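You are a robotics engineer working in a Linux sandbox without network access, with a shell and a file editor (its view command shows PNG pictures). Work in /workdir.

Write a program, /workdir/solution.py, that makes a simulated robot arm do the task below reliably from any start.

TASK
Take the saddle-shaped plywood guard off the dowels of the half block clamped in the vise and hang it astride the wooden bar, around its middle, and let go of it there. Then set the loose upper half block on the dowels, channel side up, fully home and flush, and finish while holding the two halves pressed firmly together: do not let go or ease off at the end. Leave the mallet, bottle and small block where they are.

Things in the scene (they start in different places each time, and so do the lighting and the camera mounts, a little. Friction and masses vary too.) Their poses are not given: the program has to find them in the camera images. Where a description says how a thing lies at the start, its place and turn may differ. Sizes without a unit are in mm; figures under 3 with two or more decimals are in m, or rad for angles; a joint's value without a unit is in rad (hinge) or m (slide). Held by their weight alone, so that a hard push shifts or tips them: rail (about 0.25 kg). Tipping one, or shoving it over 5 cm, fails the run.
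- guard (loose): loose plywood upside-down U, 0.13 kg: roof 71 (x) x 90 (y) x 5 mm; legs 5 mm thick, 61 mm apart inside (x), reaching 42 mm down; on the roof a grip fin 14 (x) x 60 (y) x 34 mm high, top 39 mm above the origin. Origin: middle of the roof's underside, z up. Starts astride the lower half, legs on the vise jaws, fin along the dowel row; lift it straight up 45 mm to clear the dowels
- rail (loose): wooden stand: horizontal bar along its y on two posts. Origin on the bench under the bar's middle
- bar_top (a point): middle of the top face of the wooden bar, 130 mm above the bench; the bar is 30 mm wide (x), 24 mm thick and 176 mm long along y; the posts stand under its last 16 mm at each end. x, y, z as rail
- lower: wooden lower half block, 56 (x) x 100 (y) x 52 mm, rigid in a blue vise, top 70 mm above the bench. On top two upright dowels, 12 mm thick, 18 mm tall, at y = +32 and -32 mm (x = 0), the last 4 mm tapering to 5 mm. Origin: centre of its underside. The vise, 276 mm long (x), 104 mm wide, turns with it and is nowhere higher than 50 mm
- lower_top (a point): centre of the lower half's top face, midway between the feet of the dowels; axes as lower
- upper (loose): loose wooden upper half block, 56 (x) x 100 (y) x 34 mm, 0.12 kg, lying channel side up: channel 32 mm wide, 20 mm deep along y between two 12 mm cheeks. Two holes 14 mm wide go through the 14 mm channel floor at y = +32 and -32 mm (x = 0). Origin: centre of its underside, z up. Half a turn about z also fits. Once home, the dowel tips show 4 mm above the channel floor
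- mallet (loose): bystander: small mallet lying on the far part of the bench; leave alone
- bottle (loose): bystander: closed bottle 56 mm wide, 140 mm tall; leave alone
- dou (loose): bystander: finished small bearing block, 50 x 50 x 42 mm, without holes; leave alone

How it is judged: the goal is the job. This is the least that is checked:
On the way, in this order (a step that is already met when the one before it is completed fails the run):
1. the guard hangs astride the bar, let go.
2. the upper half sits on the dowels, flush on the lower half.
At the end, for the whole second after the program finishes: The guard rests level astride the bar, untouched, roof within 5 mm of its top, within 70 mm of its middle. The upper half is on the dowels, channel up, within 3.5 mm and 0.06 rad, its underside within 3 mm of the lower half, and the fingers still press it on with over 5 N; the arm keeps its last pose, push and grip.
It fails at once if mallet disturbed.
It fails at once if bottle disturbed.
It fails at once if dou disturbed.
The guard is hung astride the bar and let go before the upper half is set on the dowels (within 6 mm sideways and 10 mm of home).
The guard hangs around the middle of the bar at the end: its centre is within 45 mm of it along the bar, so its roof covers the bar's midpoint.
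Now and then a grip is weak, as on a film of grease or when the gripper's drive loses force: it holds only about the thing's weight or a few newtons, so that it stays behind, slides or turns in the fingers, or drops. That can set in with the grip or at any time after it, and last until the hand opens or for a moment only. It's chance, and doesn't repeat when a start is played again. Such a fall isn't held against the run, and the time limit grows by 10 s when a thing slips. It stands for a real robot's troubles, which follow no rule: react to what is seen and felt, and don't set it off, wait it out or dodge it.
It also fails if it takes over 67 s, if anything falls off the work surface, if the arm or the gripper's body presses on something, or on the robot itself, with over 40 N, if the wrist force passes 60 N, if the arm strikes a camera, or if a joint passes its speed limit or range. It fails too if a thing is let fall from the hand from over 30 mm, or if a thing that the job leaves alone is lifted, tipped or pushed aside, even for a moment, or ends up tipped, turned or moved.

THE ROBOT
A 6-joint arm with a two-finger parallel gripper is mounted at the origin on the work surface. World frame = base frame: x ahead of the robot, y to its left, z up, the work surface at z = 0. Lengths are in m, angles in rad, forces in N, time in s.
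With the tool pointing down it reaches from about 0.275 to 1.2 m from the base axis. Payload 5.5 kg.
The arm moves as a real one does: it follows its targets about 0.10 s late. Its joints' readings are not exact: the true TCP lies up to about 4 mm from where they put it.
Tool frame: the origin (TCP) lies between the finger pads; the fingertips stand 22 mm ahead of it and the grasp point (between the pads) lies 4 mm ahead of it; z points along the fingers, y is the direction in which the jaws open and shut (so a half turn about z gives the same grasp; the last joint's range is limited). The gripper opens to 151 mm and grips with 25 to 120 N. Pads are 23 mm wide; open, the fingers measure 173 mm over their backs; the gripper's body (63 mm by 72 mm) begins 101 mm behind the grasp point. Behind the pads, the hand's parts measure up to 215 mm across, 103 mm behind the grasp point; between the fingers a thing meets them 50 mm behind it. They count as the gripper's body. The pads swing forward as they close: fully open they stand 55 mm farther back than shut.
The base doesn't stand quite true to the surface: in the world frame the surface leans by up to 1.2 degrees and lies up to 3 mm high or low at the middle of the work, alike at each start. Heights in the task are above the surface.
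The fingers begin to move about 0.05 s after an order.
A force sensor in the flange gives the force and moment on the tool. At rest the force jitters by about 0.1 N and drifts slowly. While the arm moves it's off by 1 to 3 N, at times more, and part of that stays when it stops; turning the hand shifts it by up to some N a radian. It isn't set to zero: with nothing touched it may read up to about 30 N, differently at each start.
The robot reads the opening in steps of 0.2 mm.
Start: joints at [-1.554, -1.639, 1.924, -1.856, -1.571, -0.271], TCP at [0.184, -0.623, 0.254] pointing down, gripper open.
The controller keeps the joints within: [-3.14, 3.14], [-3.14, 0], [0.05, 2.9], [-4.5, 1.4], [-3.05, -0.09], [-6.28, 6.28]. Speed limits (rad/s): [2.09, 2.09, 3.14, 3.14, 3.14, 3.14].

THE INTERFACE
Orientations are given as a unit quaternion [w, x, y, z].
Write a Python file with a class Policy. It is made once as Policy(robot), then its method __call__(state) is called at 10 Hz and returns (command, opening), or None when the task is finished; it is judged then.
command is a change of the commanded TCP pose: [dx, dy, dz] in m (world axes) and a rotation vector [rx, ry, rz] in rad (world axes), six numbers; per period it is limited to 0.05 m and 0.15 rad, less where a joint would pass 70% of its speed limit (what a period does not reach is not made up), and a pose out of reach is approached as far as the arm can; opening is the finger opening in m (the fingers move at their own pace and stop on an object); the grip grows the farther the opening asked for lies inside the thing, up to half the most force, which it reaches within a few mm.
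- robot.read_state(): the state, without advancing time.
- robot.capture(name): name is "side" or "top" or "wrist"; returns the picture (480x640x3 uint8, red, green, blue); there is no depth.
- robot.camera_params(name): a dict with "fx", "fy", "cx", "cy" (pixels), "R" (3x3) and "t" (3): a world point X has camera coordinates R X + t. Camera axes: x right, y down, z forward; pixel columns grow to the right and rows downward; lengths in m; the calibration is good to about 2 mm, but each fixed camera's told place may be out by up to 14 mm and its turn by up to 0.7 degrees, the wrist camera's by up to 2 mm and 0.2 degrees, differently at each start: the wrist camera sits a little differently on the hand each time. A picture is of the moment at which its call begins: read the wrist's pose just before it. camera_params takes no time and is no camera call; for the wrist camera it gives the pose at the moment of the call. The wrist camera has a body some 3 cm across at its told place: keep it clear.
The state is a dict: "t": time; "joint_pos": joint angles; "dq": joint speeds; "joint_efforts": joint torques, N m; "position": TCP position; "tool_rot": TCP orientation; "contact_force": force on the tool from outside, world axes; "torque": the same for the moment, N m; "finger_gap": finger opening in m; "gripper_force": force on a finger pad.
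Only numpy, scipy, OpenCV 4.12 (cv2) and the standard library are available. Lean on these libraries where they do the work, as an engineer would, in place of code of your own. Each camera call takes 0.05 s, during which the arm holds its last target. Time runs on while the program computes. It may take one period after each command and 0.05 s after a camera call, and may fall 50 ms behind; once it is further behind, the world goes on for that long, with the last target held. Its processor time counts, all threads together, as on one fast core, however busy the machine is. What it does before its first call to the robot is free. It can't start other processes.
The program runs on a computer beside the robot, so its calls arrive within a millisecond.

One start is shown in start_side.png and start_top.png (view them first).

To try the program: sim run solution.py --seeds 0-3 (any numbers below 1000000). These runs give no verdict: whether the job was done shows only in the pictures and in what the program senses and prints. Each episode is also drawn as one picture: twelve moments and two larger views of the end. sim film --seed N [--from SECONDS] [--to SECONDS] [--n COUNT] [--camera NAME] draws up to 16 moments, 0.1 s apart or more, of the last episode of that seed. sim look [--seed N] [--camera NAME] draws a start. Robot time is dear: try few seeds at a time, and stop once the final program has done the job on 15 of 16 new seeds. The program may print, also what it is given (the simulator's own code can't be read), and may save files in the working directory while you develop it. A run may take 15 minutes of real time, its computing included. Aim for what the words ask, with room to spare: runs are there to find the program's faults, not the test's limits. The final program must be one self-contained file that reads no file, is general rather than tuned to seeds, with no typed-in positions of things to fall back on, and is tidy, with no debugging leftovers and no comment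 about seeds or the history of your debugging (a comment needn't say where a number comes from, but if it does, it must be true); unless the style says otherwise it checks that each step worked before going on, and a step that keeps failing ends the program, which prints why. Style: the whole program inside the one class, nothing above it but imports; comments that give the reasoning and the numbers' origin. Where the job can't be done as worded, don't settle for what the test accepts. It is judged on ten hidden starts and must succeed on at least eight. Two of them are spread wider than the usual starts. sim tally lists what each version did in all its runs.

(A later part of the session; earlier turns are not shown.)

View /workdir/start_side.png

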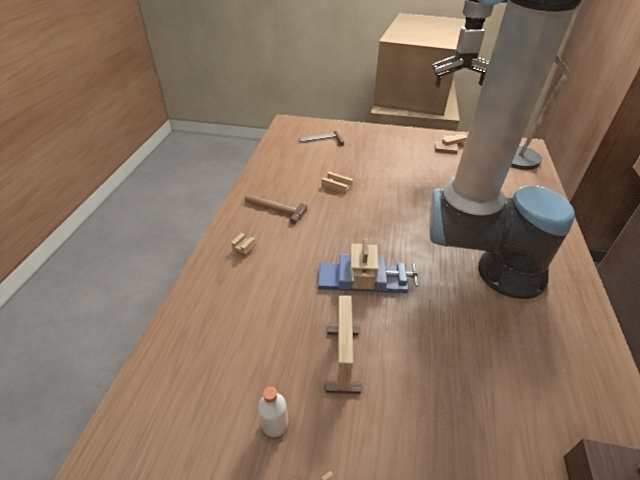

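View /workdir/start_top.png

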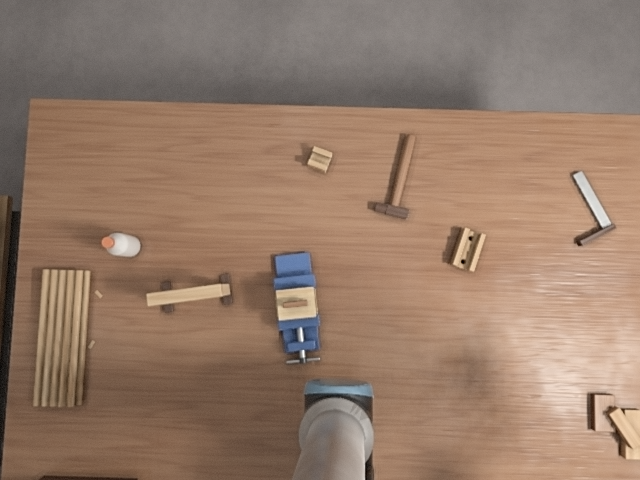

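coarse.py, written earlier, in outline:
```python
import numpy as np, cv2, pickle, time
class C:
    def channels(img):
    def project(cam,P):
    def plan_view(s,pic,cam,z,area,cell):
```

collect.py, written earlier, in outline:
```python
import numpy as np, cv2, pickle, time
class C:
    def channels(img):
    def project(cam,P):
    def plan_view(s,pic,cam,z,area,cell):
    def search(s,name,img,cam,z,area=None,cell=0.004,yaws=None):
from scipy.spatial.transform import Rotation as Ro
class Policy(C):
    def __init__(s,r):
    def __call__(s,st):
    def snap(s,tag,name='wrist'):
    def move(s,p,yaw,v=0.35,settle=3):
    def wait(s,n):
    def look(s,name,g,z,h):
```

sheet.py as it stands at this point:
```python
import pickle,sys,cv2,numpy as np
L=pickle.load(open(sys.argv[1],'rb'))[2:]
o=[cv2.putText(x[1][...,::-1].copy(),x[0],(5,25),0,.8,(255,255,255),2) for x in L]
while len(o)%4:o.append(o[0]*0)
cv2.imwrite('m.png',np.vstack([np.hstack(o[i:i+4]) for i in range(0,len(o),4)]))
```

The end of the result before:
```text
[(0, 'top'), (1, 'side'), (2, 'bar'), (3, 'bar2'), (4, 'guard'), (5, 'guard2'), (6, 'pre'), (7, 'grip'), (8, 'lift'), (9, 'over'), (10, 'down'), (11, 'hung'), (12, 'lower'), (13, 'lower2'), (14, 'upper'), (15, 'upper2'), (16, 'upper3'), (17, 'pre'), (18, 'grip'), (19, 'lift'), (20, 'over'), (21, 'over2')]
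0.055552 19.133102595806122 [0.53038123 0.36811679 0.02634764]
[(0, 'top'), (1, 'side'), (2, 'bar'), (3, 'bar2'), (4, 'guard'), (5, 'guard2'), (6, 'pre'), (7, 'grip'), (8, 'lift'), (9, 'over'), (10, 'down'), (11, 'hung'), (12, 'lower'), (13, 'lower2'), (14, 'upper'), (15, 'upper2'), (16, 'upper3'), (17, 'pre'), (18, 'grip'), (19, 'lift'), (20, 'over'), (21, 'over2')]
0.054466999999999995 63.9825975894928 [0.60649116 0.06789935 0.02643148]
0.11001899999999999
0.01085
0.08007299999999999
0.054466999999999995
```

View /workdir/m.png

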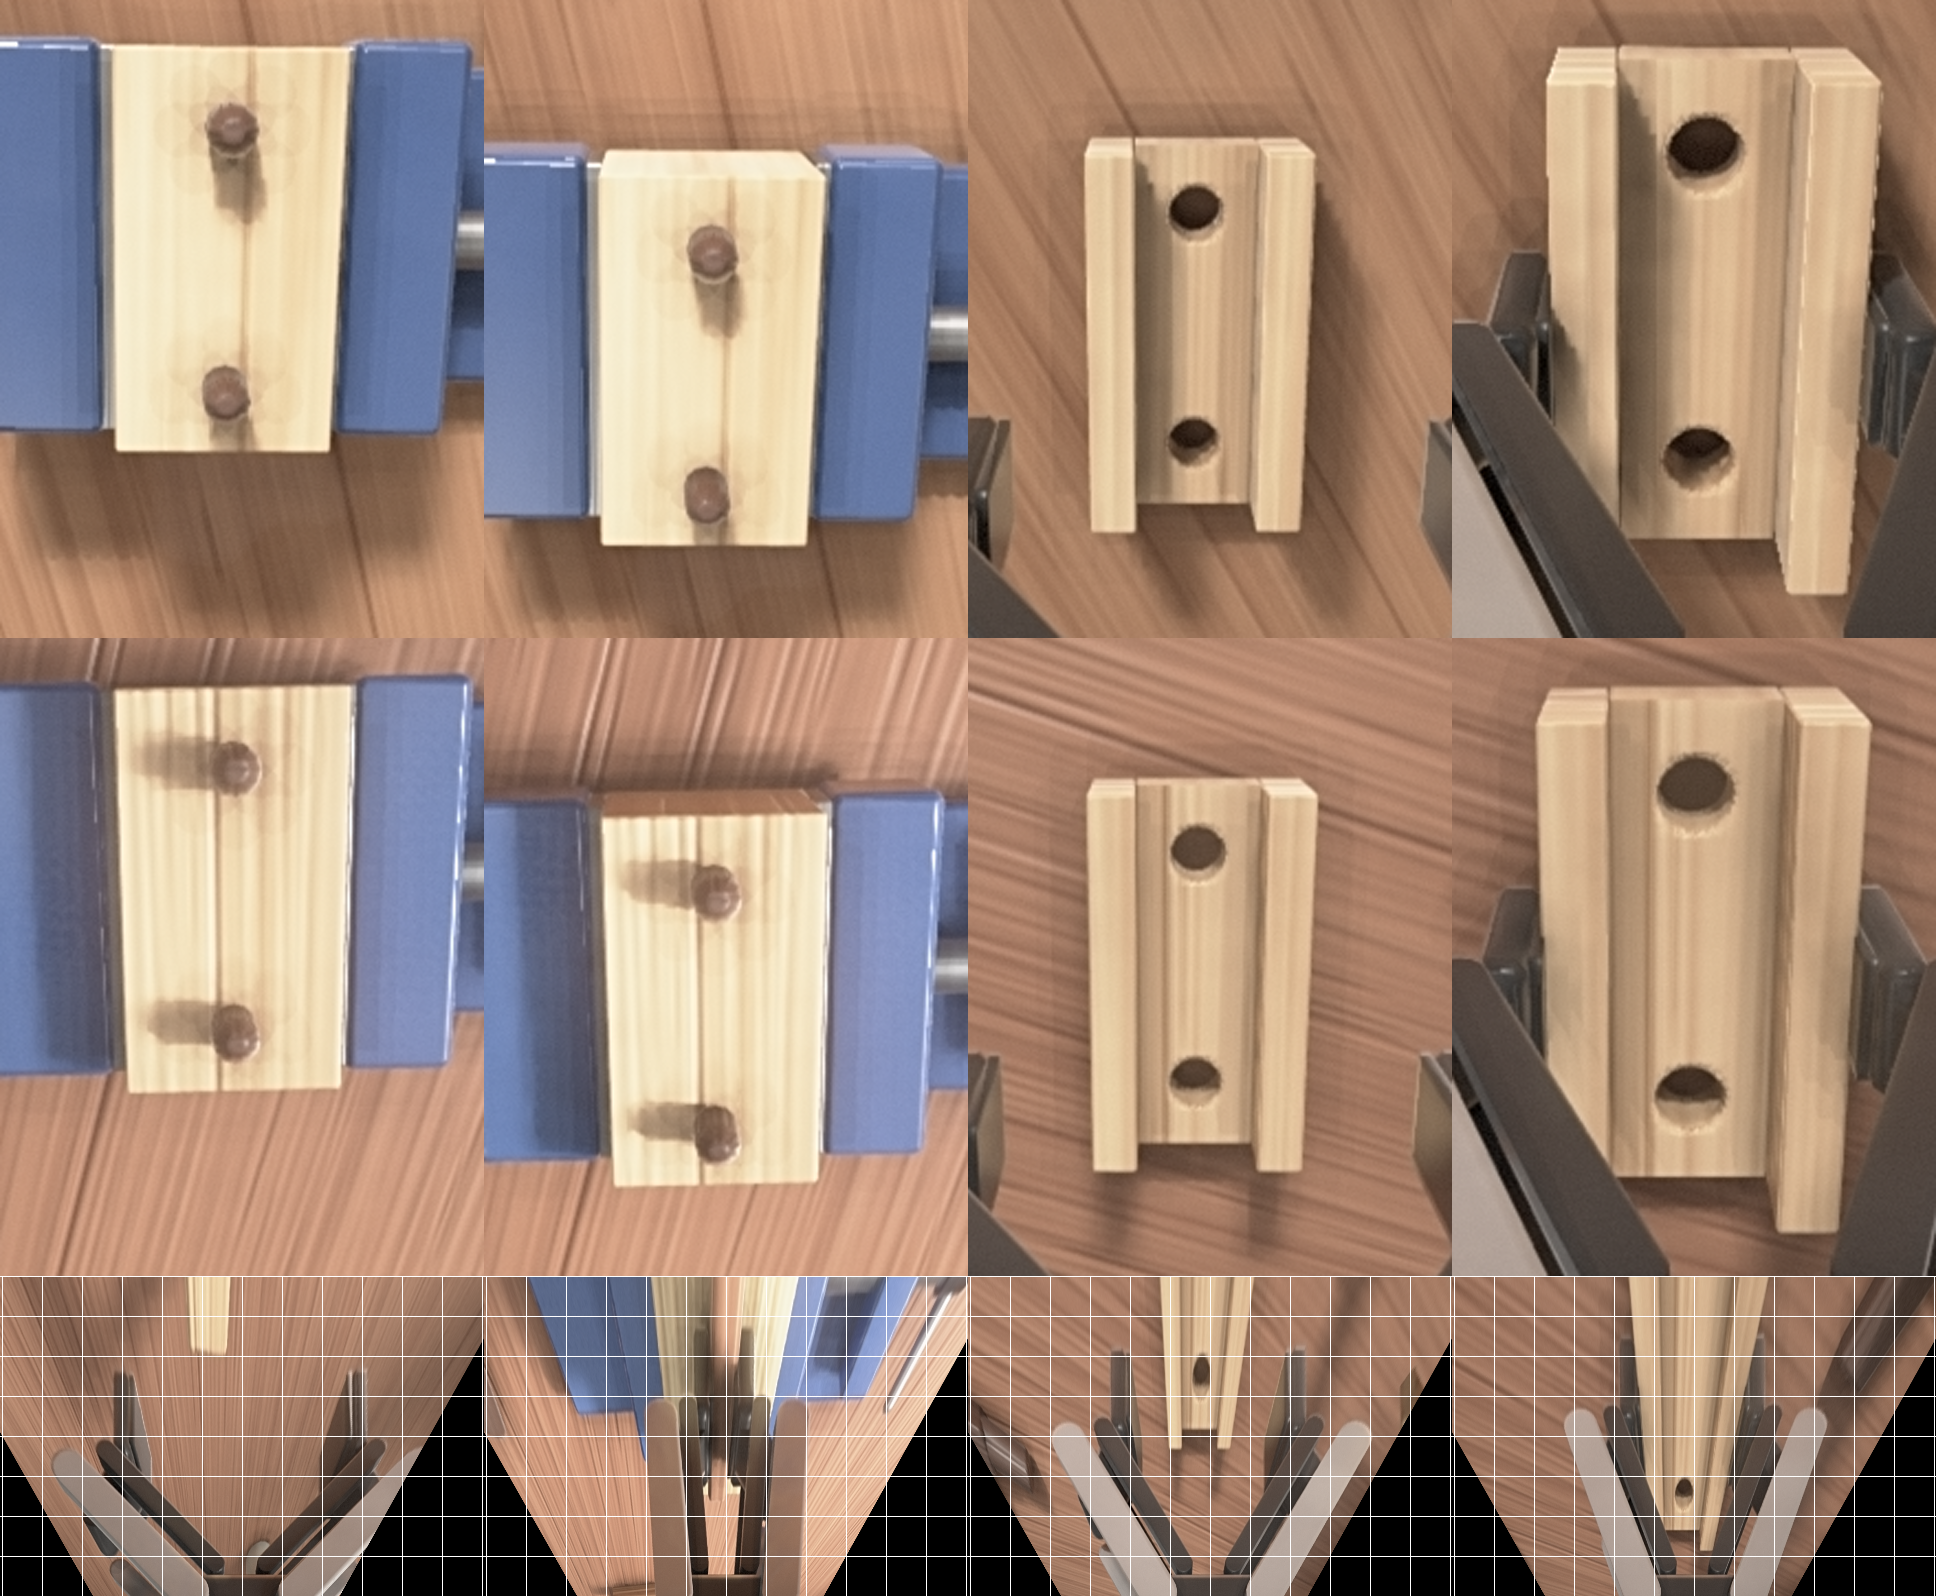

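```bash
cd /workdir; cat > fit.py <<'E'
import numpy as np, cv2, pickle, time, sys
from scipy.spatial.transform import Rotation
from scipy import ndimage
from coarse import C
np.set_printoptions(precision=2,suppress=True,linewidth=170)
class F(C):
    SHAPES={
     'bar':[((-15,-88,-24),(15,88,0))],
     'lower':[((-28,-50,-52),(28,50,0))],
     'upper':[((-28,-50,0),(28,50,14)),((-28,-50,14),(-16,50,34)),((16,-50,14),(28,50,34))],
     'guard':[((-35.5,-45,0),(35.5,45,5)),((-35.5,-45,-42),(-30.5,45,0)),((30.5,-45,-42),(35.5,45,0)),((-7,-30,5),(7,30,39))]}
    def __init__(s):
        s.boxes={n:np.array(b)/1000 for n,b in s.SHAPES.items()}
        s.edges={n:s.edge_pieces(n) for n in s.boxes}
    @staticmethod
    def frame(p=(0,0,0),rotvec=(0,0,0)):
        T=np.eye(4); T[:3,:3]=Rotation.from_rotvec(rotvec).as_matrix(); T[:3,3]=p; return T
    @staticmethod
    def apply(T,P): return P@T[:3,:3].T+T[:3,3]
    def edge_pieces(s,name):
        boxes=s.boxes[name]; out=[]
        for lo,hi in boxes:
            for k in range(3):
                i,j=(k+1)%3,(k+2)%3
                cuts=np.linspace(lo[k],hi[k],max(1,round((hi[k]-lo[k])/.009))+1)
                for a in (lo[i],hi[i]):
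                    for b in (lo[j],hi[j]):
                        for c0,c1 in zip(cuts,cuts[1:]):
                            e=np.zeros((2,3)); e[:,i],e[:,j],e[:,k]=a,b,(c0,c1)
                            q=np.tile(e.mean(0),(4,1)); q[:,i]+=[2e-4,2e-4,-2e-4,-2e-4]; q[:,j]+=[2e-4,-2e-4,2e-4,-2e-4]
                            if ((q[:,None]>boxes[:,0])&(q[:,None]<boxes[:,1])).all(2).any(1).sum()%2: out.append(e)
        if name=='upper':
            a=np.linspace(0,2*np.pi,13)
            for y in (-.032,.032):
                ring=np.c_[.0072*np.cos(a),y+.0072*np.sin(a),np.full(13,.014)]
                out+=list(np.stack([ring[:-1],ring[1:]],1))
        return np.array(out)
    def visible(s,name,T,view):
        mid=s.edges[name].mean(1)
        eye=-view['R'].T@view['t']
        ray=s.apply(np.linalg.inv(T),eye)-mid
        b=s.boxes[name]+np.array([[1],[-1]])*5e-5
        with np.errstate(divide='ignore'):
            t=(b[None]-mid[:,None,None])/ray[:,None,None]
        hidden=(np.maximum(t.min(2).max(2),0)<t.max(2).min(2)).any(1)
        P=s.apply(T,mid); uv=s.project(view,P)
        ok=~hidden&(uv>4).all(1)&(uv<[635,475]).all(1)
        if name=='lower': ok&=mid[:,2]>-.001
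        inv=np.linalg.inv(view['tool']); e=s.apply(inv,eye); Q=s.apply(inv,P)
        k=(.012-e[0])/(Q[:,0]-e[0]); _,y,z=(e+(Q-e)*k[:,None]).T
        half=view['gap']/2; z=z+s.setback(view['gap'])
        inner=np.interp(z,[-.11,-.03],[.003,half-.004])
        blocked=(k>0)&(k<1)&(abs(y)>inner)&((z<-.012)|((z<.024)&(abs(y)<half+.016)))
        return ok&~blocked
    @staticmethod
    def setback(gap): return .08-np.sqrt(.08**2-(gap/2+.0005)**2)
    def profiles(s,name,T,views,reach):
        offs=np.arange(-reach-1,reach+1.01,.5); S=[];J=[];
        for view in views:
            e=s.edges[name][s.visible(name,T,view)]
            uv=s.project(view,s.apply(T,e)); d=uv[:,1]-uv[:,0]; L=np.linalg.norm(d,axis=1)
            k=L>4; e,uv,d,L=e[k],uv[k],d[k],L[k]
            if not len(e): continue
            n=d[:,::-1]*[1,-1]/L[:,None]
            pts=uv[:,0,None,None]+d[:,None,None]*np.linspace(.1,.9,6)[:,None,None]+n[:,None,None]*offs[:,None]
            pr=cv2.remap(view['img'],pts.reshape(-1,len(offs),2).astype(np.float32),None,cv2.INTER_LINEAR,borderMode=cv2.BORDER_REPLICATE).astype(float).reshape(len(e),6,-1,3).mean(1)
            g=ndimage.gaussian_filter1d(pr,1.4,axis=1,order=1)*2
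            lum=g.mean(2,keepdims=True)
            S.append(np.sqrt(lum[...,0]**2+6*((g-lum)**2).sum(2))[:,2:-2])
            mid=e.mean(1); u0=s.project(view,s.apply(T,mid))
            J.append(np.stack([((s.project(view,s.apply(T@s.frame(h[:3],h[3:]),mid))-u0)*n).sum(1)/1e-5 for h in np.eye(6)*1e-5],1))
        return offs[2:-2],np.vstack(S),np.vstack(J)
    def fit(s,name,T0,views,span,sigma):
        offs,S,J=s.profiles(name,T0,views,20)
        steps=(.0012,.0012,.003,.05,.05,.015)
        grid=np.stack(np.meshgrid(*[np.arange(-round(w/h),round(w/h)+1)*h for w,h in zip(span,steps)]),-1).reshape(-1,6)
        score=ndimage.gaussian_filter1d(S/(S+10),1.5,axis=1).astype(np.float32)
        idx=np.clip((grid@J.T-offs[0])*2+.5,0,len(offs)-1).astype(np.int32)
        h=grid[score[np.arange(len(S)),idx].sum(1).argmax()]
        T=T0@s.frame(h[:3],h[3:]); W=np.diag(1/np.square(sigma))
        for reach,scale in ((4,1.5),(3,.8),(2,.5),(2,.5)):
            offs,S,J=s.profiles(name,T,views,reach)
            rows=np.arange(len(S))
            peak=(S[:,1:-1]>=S[:,:-2])&(S[:,1:-1]>S[:,2:])
            i=(peak*S[:,1:-1]/(1+(offs[1:-1]/reach)**2)).argmax(1)+1
            a,b,c=S[rows,i-1],S[rows,i],S[rows,i+1]
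            r=offs[i]+np.clip(.25*(a-c)/np.minimum(a-2*b+c,-1e-9),-.25,.25)
            w0=peak.any(1)*b**2/(b**2+8**2)
            D=np.linalg.inv(T0)@T; off=np.r_[D[:3,3],Rotation.from_matrix(D[:3,:3]).as_rotvec()]
            h=np.zeros(6)
            for _ in range(5):
                w=w0/(1+((r-J@h)/scale)**2)
                h=np.linalg.solve(J.T*w@J+W,J.T*w@r-W@off)
            T=T@s.frame(h[:3],h[3:])
        q=np.mean((w0>.2)&(abs(r-J@h)<1))
        return T,q
    def draw(s,name,T,view,z=2):
        im=cv2.resize(view['img'][...,::-1],None,fx=z,fy=z,interpolation=cv2.INTER_CUBIC)
        e=s.edges[name][s.visible(name,T,view)]
        P=s.apply(T,e.mean(1))
        if name=='lower':
            a=np.linspace(0,6.28,12); P=np.vstack([P]+[s.apply(T,np.c_[r*np.cos(a),y+r*np.sin(a),a*0+h]) for y in(-.032,.032) for r,h in((.006,.014),)])
        uv=(s.project(view,P)+.5)*z-.5
        for u in uv: cv2.circle(im,tuple((u*16).round().astype(int)),20,(0,0,255),-1,16,4)
        c=np.clip(uv.mean(0).astype(int),[240,290],[640*z-240,480*z-290])
        return im[c[1]-290:c[1]+290,c[0]-200:c[0]+200]
def mkview(x):
    _,img,cam,st=x; T=np.eye(4); T[:3,:3]=Rotation.from_quat(st['tool_rot'],scalar_first=True).as_matrix(); T[:3,3]=st['position']
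    return dict(cam,img=img,tool=T,gap=st['finger_gap'])
def show(T): return np.r_[T[:3,3]*1000,np.degrees(Rotation.from_matrix(T[:3,:3]).as_euler('zyx')[::-1])]
if __name__=='__main__':
    s=F(); o=[]
    for f in ('c_34726','c_77315'):
        L=pickle.load(open(f'd/{f}.pkl','rb')); V=[mkview(x) for x in L]
        for name,z0,z,ids in (('bar',.13,.13,(2,3)),('guard',.092,.1,(4,5,6,7)),('lower',.07,0,(12,13,20)),('upper',0,.02,(14,15,16,17,18))):
            if name!='lower':
                _,x,y,a=s.search(name,L[0][1],L[0][2],z)
                _,x,y,a=s.search(name,V[ids[0]]['img'],V[ids[0]],z,(x-.13,x+.13,y-.13,y+.13),0.002,a+np.radians(np.arange(-8,9,2.)))
            T0=s.frame((x,y,z0),(0,0,a))
            for vs in [[i] for i in ids]+[ids[:2]]:
                t=time.process_time()
                T,q=s.fit(name,T0,[V[i] for i in vs],(.006,.006,.009,0,0,.045),(.02,.02,.02,.03,.03,.2))
                print(name,vs,show(T),round(q,2),round(time.process_time()-t,3))
                if vs[0] in (3,5,7,13,18) : o.append(s.draw(name,T,V[vs[0]]))
    cv2.imwrite('m.png',np.vstack([np.hstack(o[i:i+5]) for i in range(0,len(o),5)]))
E
OMP_NUM_THREADS=1 python3 fit.py
```

View /workdir/m.png

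```text
Traceback (most recent call last):
  File "/workdir/fit.py", line 118, in <module>
    _,x,y,a=s.search(name,V[ids[0]]['img'],V[ids[0]],z,(x-.13,x+.13,y-.13,y+.13),0.002,a+np.radians(np.arange(-8,9,2.)))
            ~~~~~~~~^^^^^^^^^^^^^^^^^^^^^^^^^^^^^^^^^^^^^^^^^^^^^^^^^^^^^^^^^^^^^^^^^^^^^^^^^^^^^^^^^^^^^^^^^^^^^^^^^^^^
TypeError: C.search() takes from 5 to 7 positional arguments but 8 were given
```

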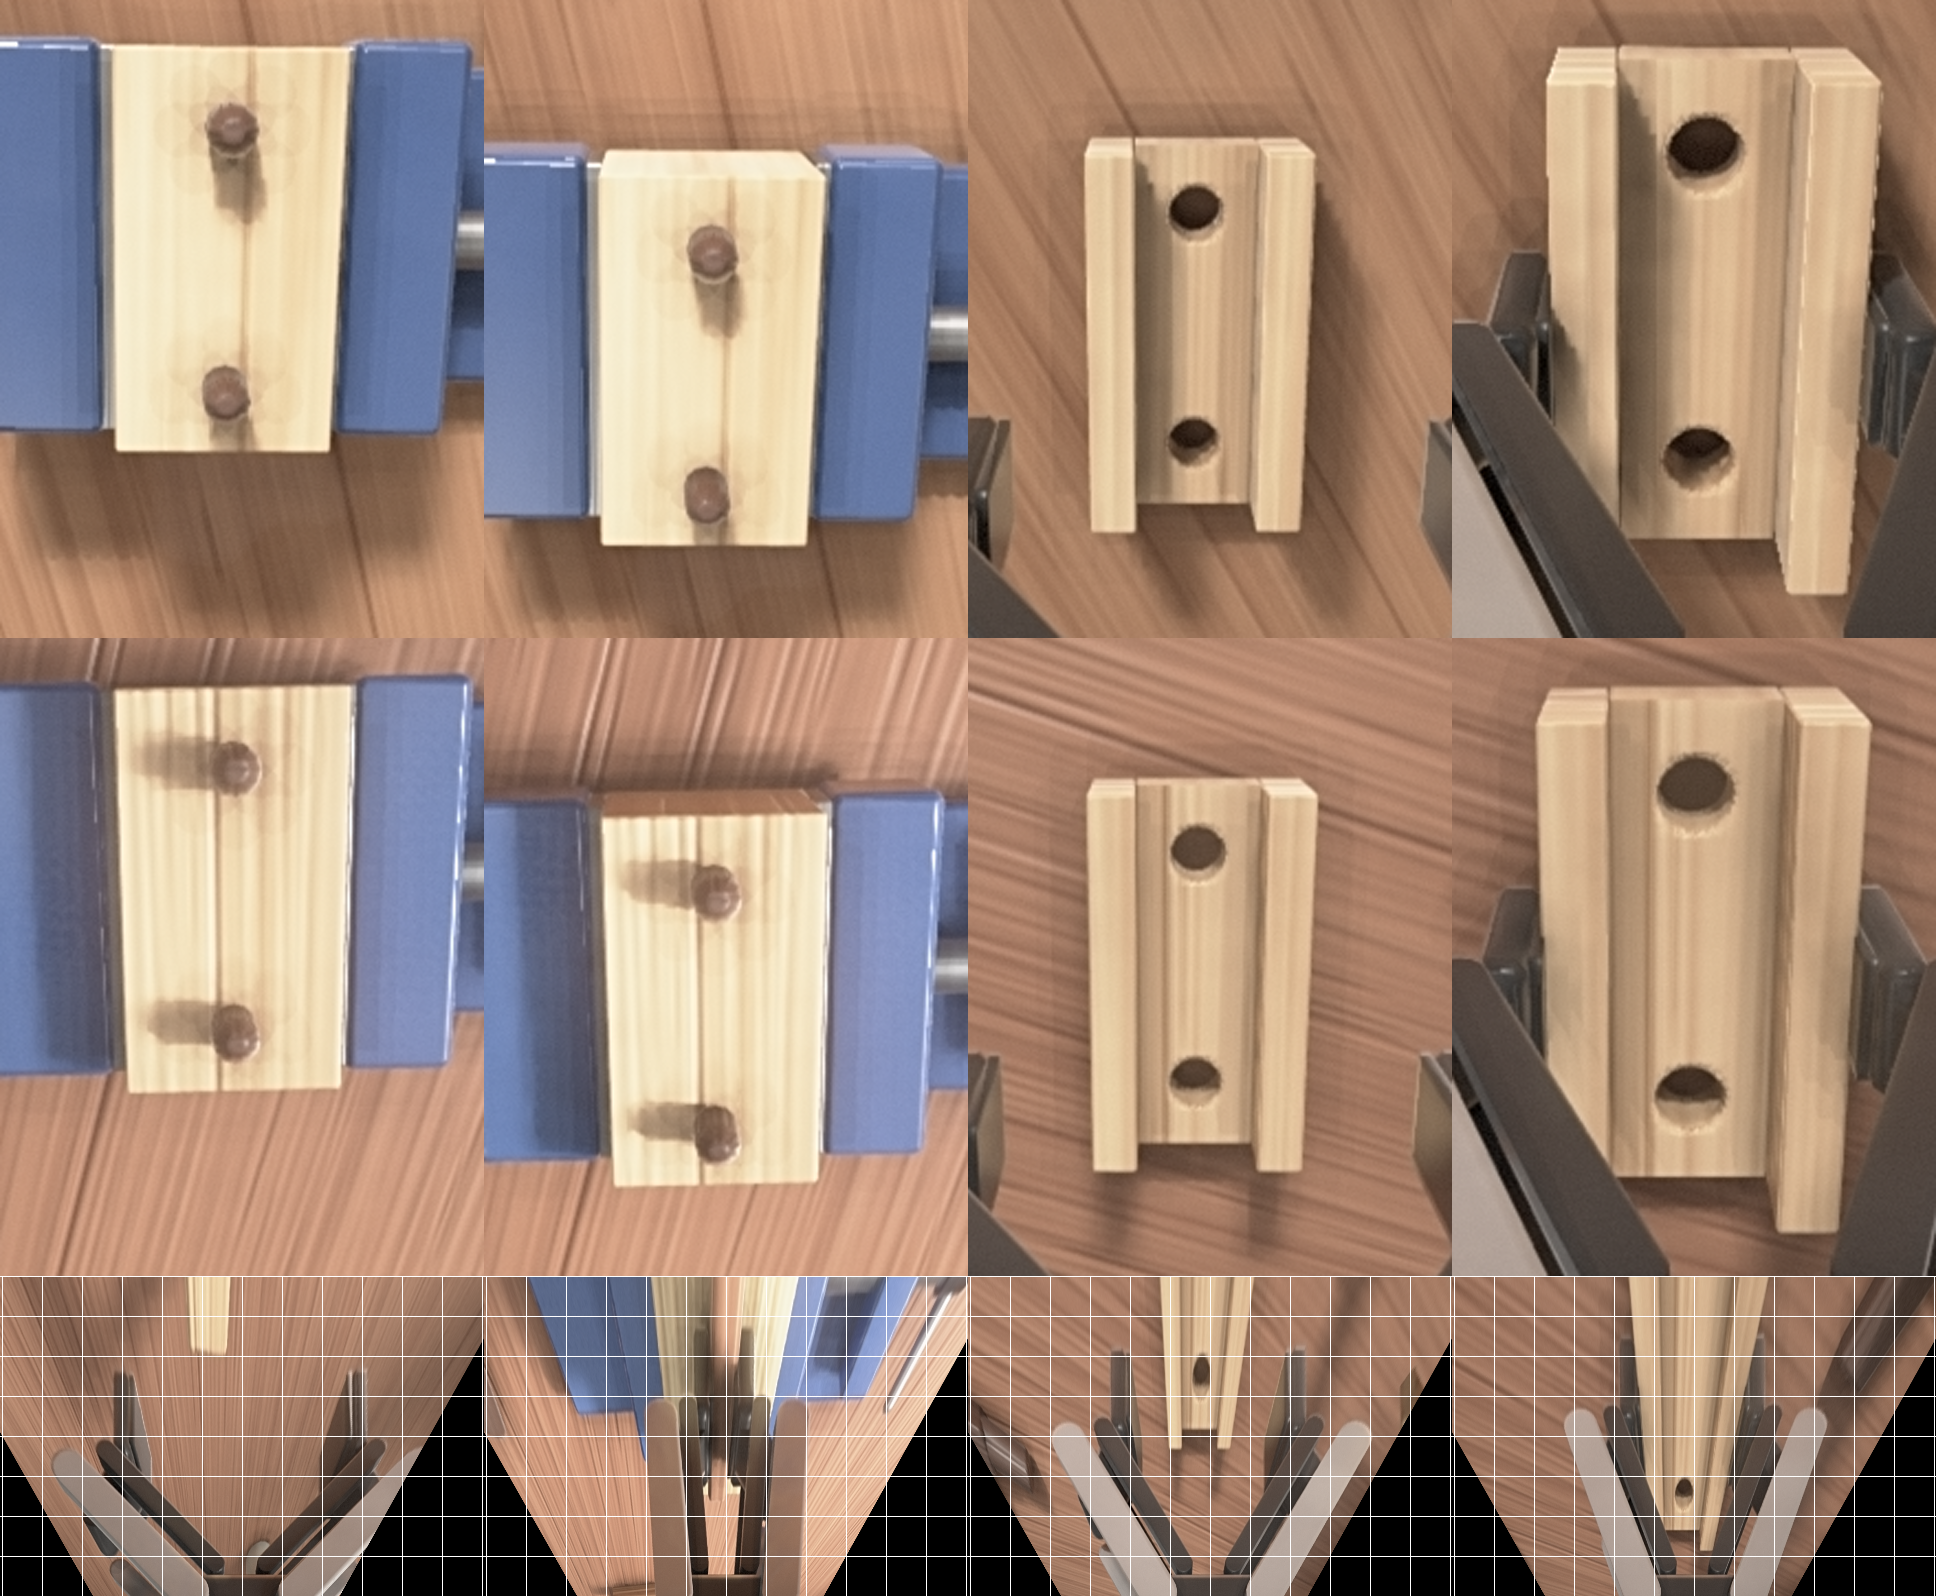

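```bash
cd /workdir; sed -i 's/from coarse import C/from collect import C/' fit.py; OMP_NUM_THREADS=1 python3 fit.py
```

View /workdir/m.png

```text
bar [2] [ 628.77 -226.68  119.52    0.85    0.88  -15.83] 1.0 0.015
bar [3] [ 628.09 -230.21  120.74    0.73   -0.24  -15.77] 0.91 0.013
bar (2, 3) [ 628.75 -227.52  120.73    1.58    0.63  -15.81] 0.97 0.031
guard [4] [539.36 -35.45  93.59   0.61   1.75 -13.31] 0.9 0.016
guard [5] [539.46 -36.04  94.02   1.01  -0.53 -13.32] 0.95 0.017
guard [6] [539.5  -36.18  93.56   1.28  -0.1  -13.13] 0.75 0.016
guard [7] [538.15 -35.51  93.01   1.2    0.14 -14.05] 0.64 0.014
guard (4, 5) [539.4  -35.56  93.28   1.04  -0.58 -13.35] 0.93 0.03
lower [12] [539.63 -34.47  70.24   0.48  -0.61 -14.47] 1.0 0.006
lower [13] [540.05 -33.69  69.52  -0.67  -0.08 -14.38] 0.94 0.006
lower [20] [539.93 -33.62  68.63  -0.52  -0.05 -14.38] 1.0 0.006
lower (12, 13) [539.74 -34.48  70.25   0.29  -0.73 -14.45] 0.9 0.012
upper [14] [530.33 369.75   2.76   1.14   0.18 -28.84] 0.97 0.016
upper [15] [530.85 369.42   3.35   1.67  -0.36 -28.86] 0.91 0.017
upper [16] [531.05 369.4    2.88   0.84  -0.58 -28.89] 0.96 0.017
upper [17] [531.22 369.45   2.29   0.29  -0.78 -28.86] 0.81 0.018
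upper [18] [530.73 370.1    2.4    0.49  -0.69 -28.8 ] 0.72 0.017
upper (14, 15) [530.59 369.63   3.23   1.49  -0.04 -28.85] 0.94 0.042
bar [2] [538.39 239.8  111.15  -0.47   0.08  -3.27] 1.0 0.011
bar [3] [538.64 242.7  110.8   -0.39   0.03  -3.28] 0.93 0.011
bar (2, 3) [538.62 243.11 110.52  -0.75   0.05  -3.26] 0.9 0.019
guard [4] [ 537.61 -177.16   93.62    0.17   -0.15   14.36] 0.86 0.014
guard [5] [ 537.68 -177.3    92.87    0.23   -0.62   14.37] 0.94 0.014
guard [6] [ 537.62 -177.43   92.71    0.23    0.04   14.7 ] 0.67 0.012
guard [7] [ 539.26 -177.31   92.58    0.17    0.21   14.27] 0.74 0.009
guard (4, 5) [ 537.64 -177.27   93.13    0.22   -0.65   14.36] 0.91 0.02
lower [12] [ 536.57 -175.85   72.42   -1.49   -0.29   14.94] 0.97 0.009
lower [13] [ 536.74 -176.53   73.42   -1.67   -0.58   15.01] 0.97 0.009
lower [20] [ 529.19 -176.22   57.69   -0.03   -0.14   14.77] 0.62 0.009
lower (12, 13) [ 536.69 -176.36   73.17   -1.47   -0.44   15.  ] 0.88 0.012
upper [14] [607.74  69.99   2.83   1.53  -0.89 -71.88] 0.95 0.02
upper [15] [608.27  69.4    2.02   0.78  -0.38 -71.89] 0.96 0.019
upper [16] [608.43  68.63   2.08  -0.63  -0.75 -71.87] 0.93 0.018
upper [17] [608.29  69.     1.83  -0.24  -1.41 -71.96] 0.85 0.02
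upper [18] [609.22  67.49   1.78  -0.18  -1.31 -71.96] 0.8 0.017
upper (14, 15) [607.96  69.81   3.     1.59  -1.29 -71.81] 0.94 0.045
```

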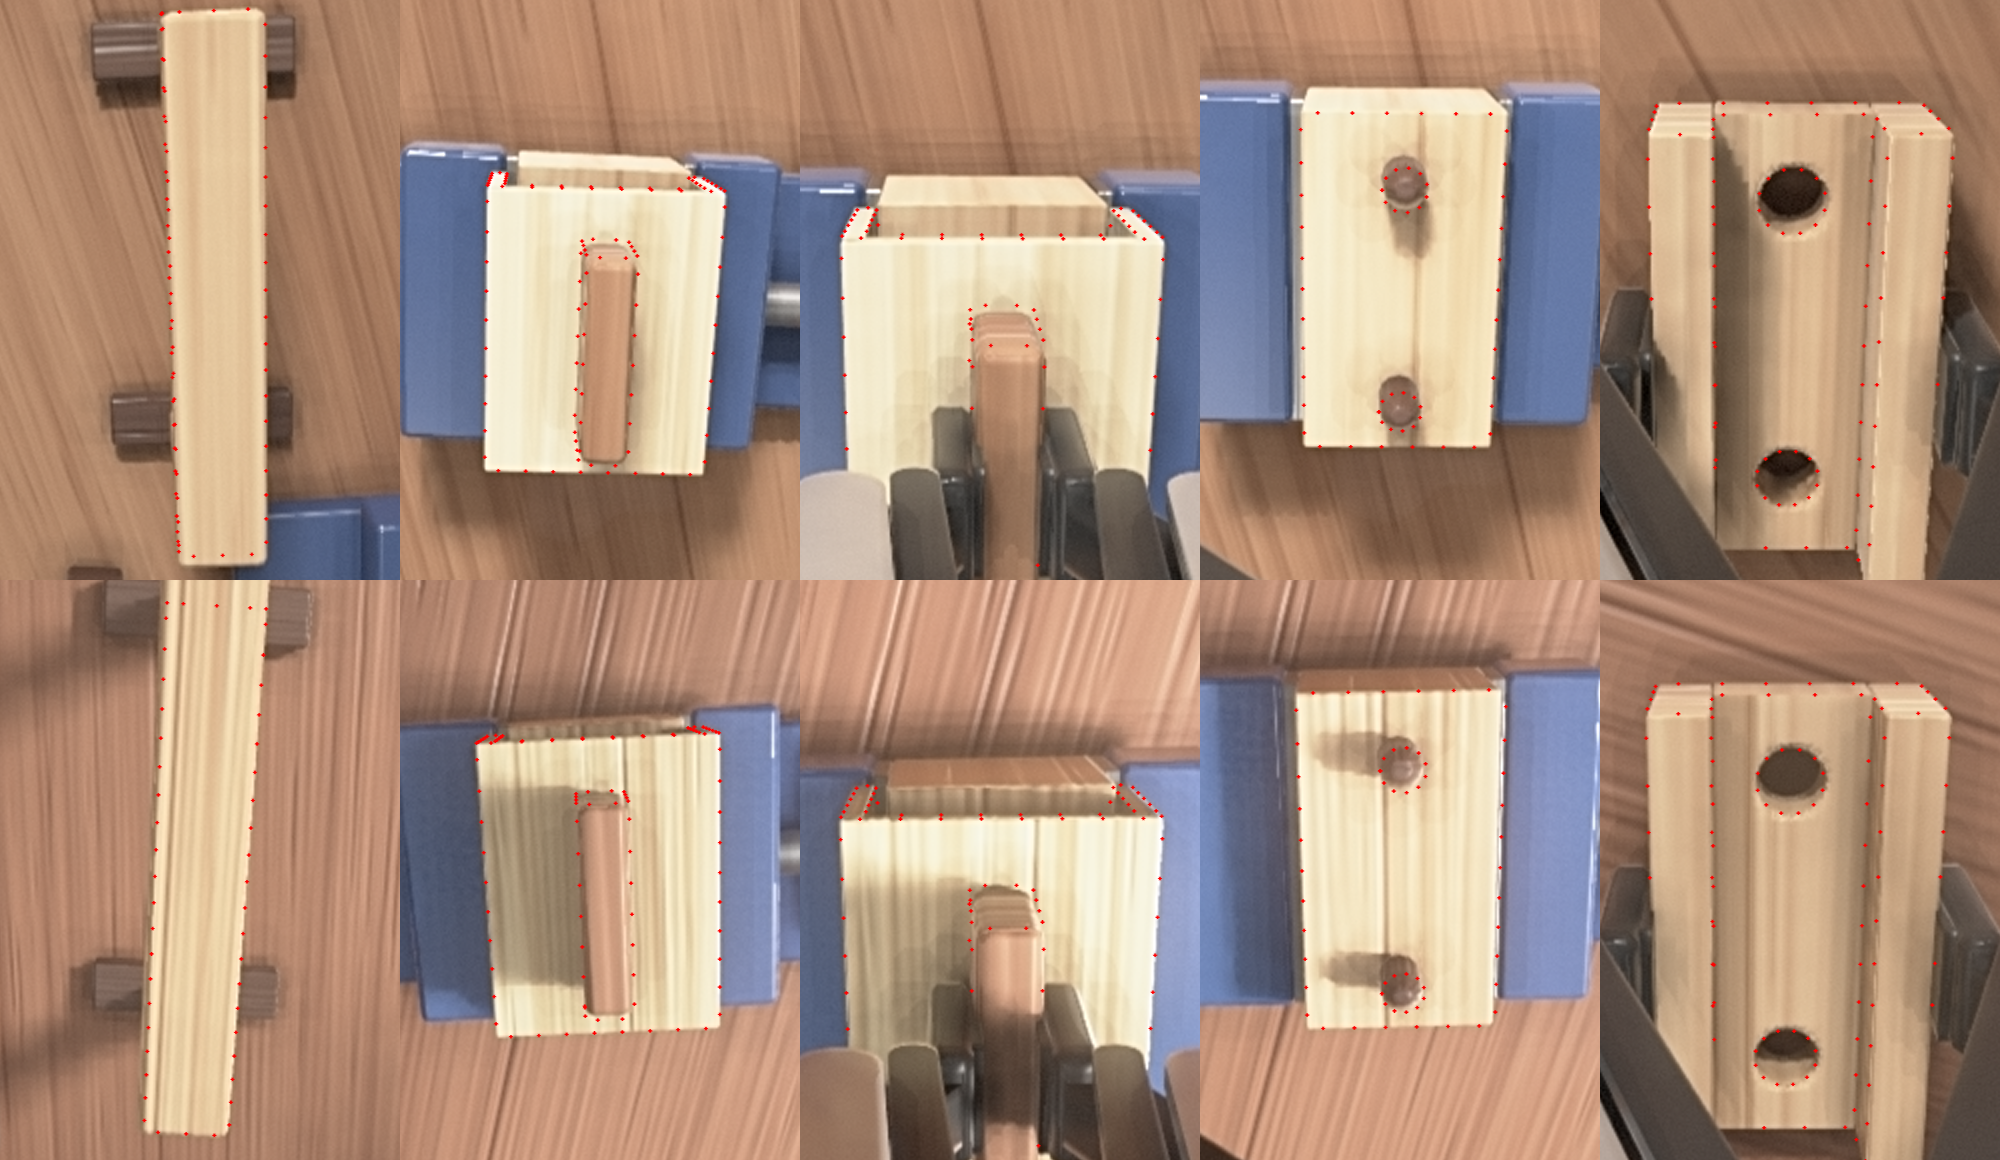

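```bash
cd /workdir; cat > t1.py <<'E'
from fit import *
s=F()
for f,p in (('c_34726',(.628,-.232,-15.8)),('c_77315',(.538,.234,-3.3))):
    L=pickle.load(open(f'd/{f}.pkl','rb')); V=[mkview(x) for x in L]
    for w in (15,14.6,14.2):
      for l in (88,87):
        F.SHAPES['bar']=[((-w,-l,-.5),(w,l,0))]; s=F()
        T,q=s.fit('bar',s.frame((p[0],p[1],.13),(0,0,np.radians(p[2]))),V[2:4],(.003,.003,.003,0,0,0),(.02,.02,.02,.01,.01,.2)); print(w,l,show(T),q)
    for i in (7,8,9,10,11):
        T0=V[i]['tool']@s.frame((0,0,.036),(np.pi,0,0))@s.frame(rotvec=(0,0,np.pi/2))
        if i==11: T0=T
        T,q=s.fit('guard',T0,[V[i]],(.003,.006,.012,0.1,0,0),(.02,.02,.02,.1,.03,.2)); print(i,show(T),show(np.linalg.inv(T0)@T),q)
E
python3 t1.py; python3 sheet.py d/c_77315.pkl; python3 -c "
import cv2; m=cv2.imread('m.png'); cv2.imwrite('m.png',m[:1440])"
```

View /workdir/m.png

```text
15 88 [ 627.95 -230.19  120.34    0.21   -0.06  -15.75] 0.9390243902439024
15 87 [ 629.23 -225.72  120.68    0.24   -0.08  -15.75] 0.9423076923076923
14.6 88 [ 628.49 -230.25  128.84    0.18   -0.01  -15.74] 0.9634146341463414
14.6 87 [ 628.38 -231.13  130.84    0.41   -0.2   -15.76] 0.9568345323741008
14.2 88 [ 629.07 -230.29  137.84    0.22   -0.06  -15.74] 0.9382716049382716
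14.2 87 [ 628.78 -231.27  137.64    0.16   -0.03  -15.73] 0.9487179487179487
7 [538.1  -35.65  93.13   1.44   0.01 -14.03] [-0.55  0.45  0.57  1.41  0.42 -0.03] 0.6296296296296297
8 [537.54 -35.43 199.23   1.19  -0.53 -14.08] [-0.51  0.44  0.33  1.28 -0.23 -0.08] 0.7090909090909091
9 [ 627.49 -231.14  198.35    1.45    0.14  -15.96] [-0.64  0.66 -0.52  1.35  0.52  0.04] 0.6666666666666666
10 [ 628.05 -231.22  129.42    1.1     0.35  -16.  ] [-0.7   0.89 -0.44  0.98  0.71 -0.01] 0.6851851851851852
11 [ 627.09 -231.37  130.28    1.58   -0.53  -15.82] [-0.89 -0.4   0.85  0.71 -0.71  0.18] 0.8533333333333334
15 88 [537.94 231.17 111.07  -0.17   0.01  -3.28] 0.9620253164556962
15 87 [537.88 230.17 111.06  -0.15   0.01  -3.28] 0.9605263157894737
14.6 88 [538.01 231.59 120.    -0.19   0.01  -3.26] 0.9620253164556962
14.6 87 [538.34 237.39 119.76  -0.21   0.02  -3.26] 0.9407894736842105
14.2 88 [538.11 232.13 130.35   0.08  -0.01  -3.26] 1.0
14.2 87 [538.03 231.   128.9   -0.17   0.01  -3.25] 0.96
7 [ 539.26 -177.37   92.68    0.17    0.13   14.34] [1.18 0.69 0.13 0.24 0.1  0.34] 0.7678571428571429
8 [ 538.41 -176.81  194.23    0.38    0.32   14.21] [ 0.77  0.94 -4.59  0.43  0.2   0.21] 0.8363636363636363
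9 [538.4  233.05 192.92   0.31   0.58  -2.72] [ 0.5   1.1  -5.89  0.29  0.57  0.27] 0.6415094339622641
10 [539.39 233.12 132.22   0.27   1.24  -2.76] [ 0.45  1.16 -5.99  0.2   1.36  0.24] 0.7058823529411765
11 [539.16 232.66 132.38   1.36   0.52  -2.8 ] [-0.21 -0.46  0.16  1.13 -0.66 -0.02] 0.8571428571428571
```

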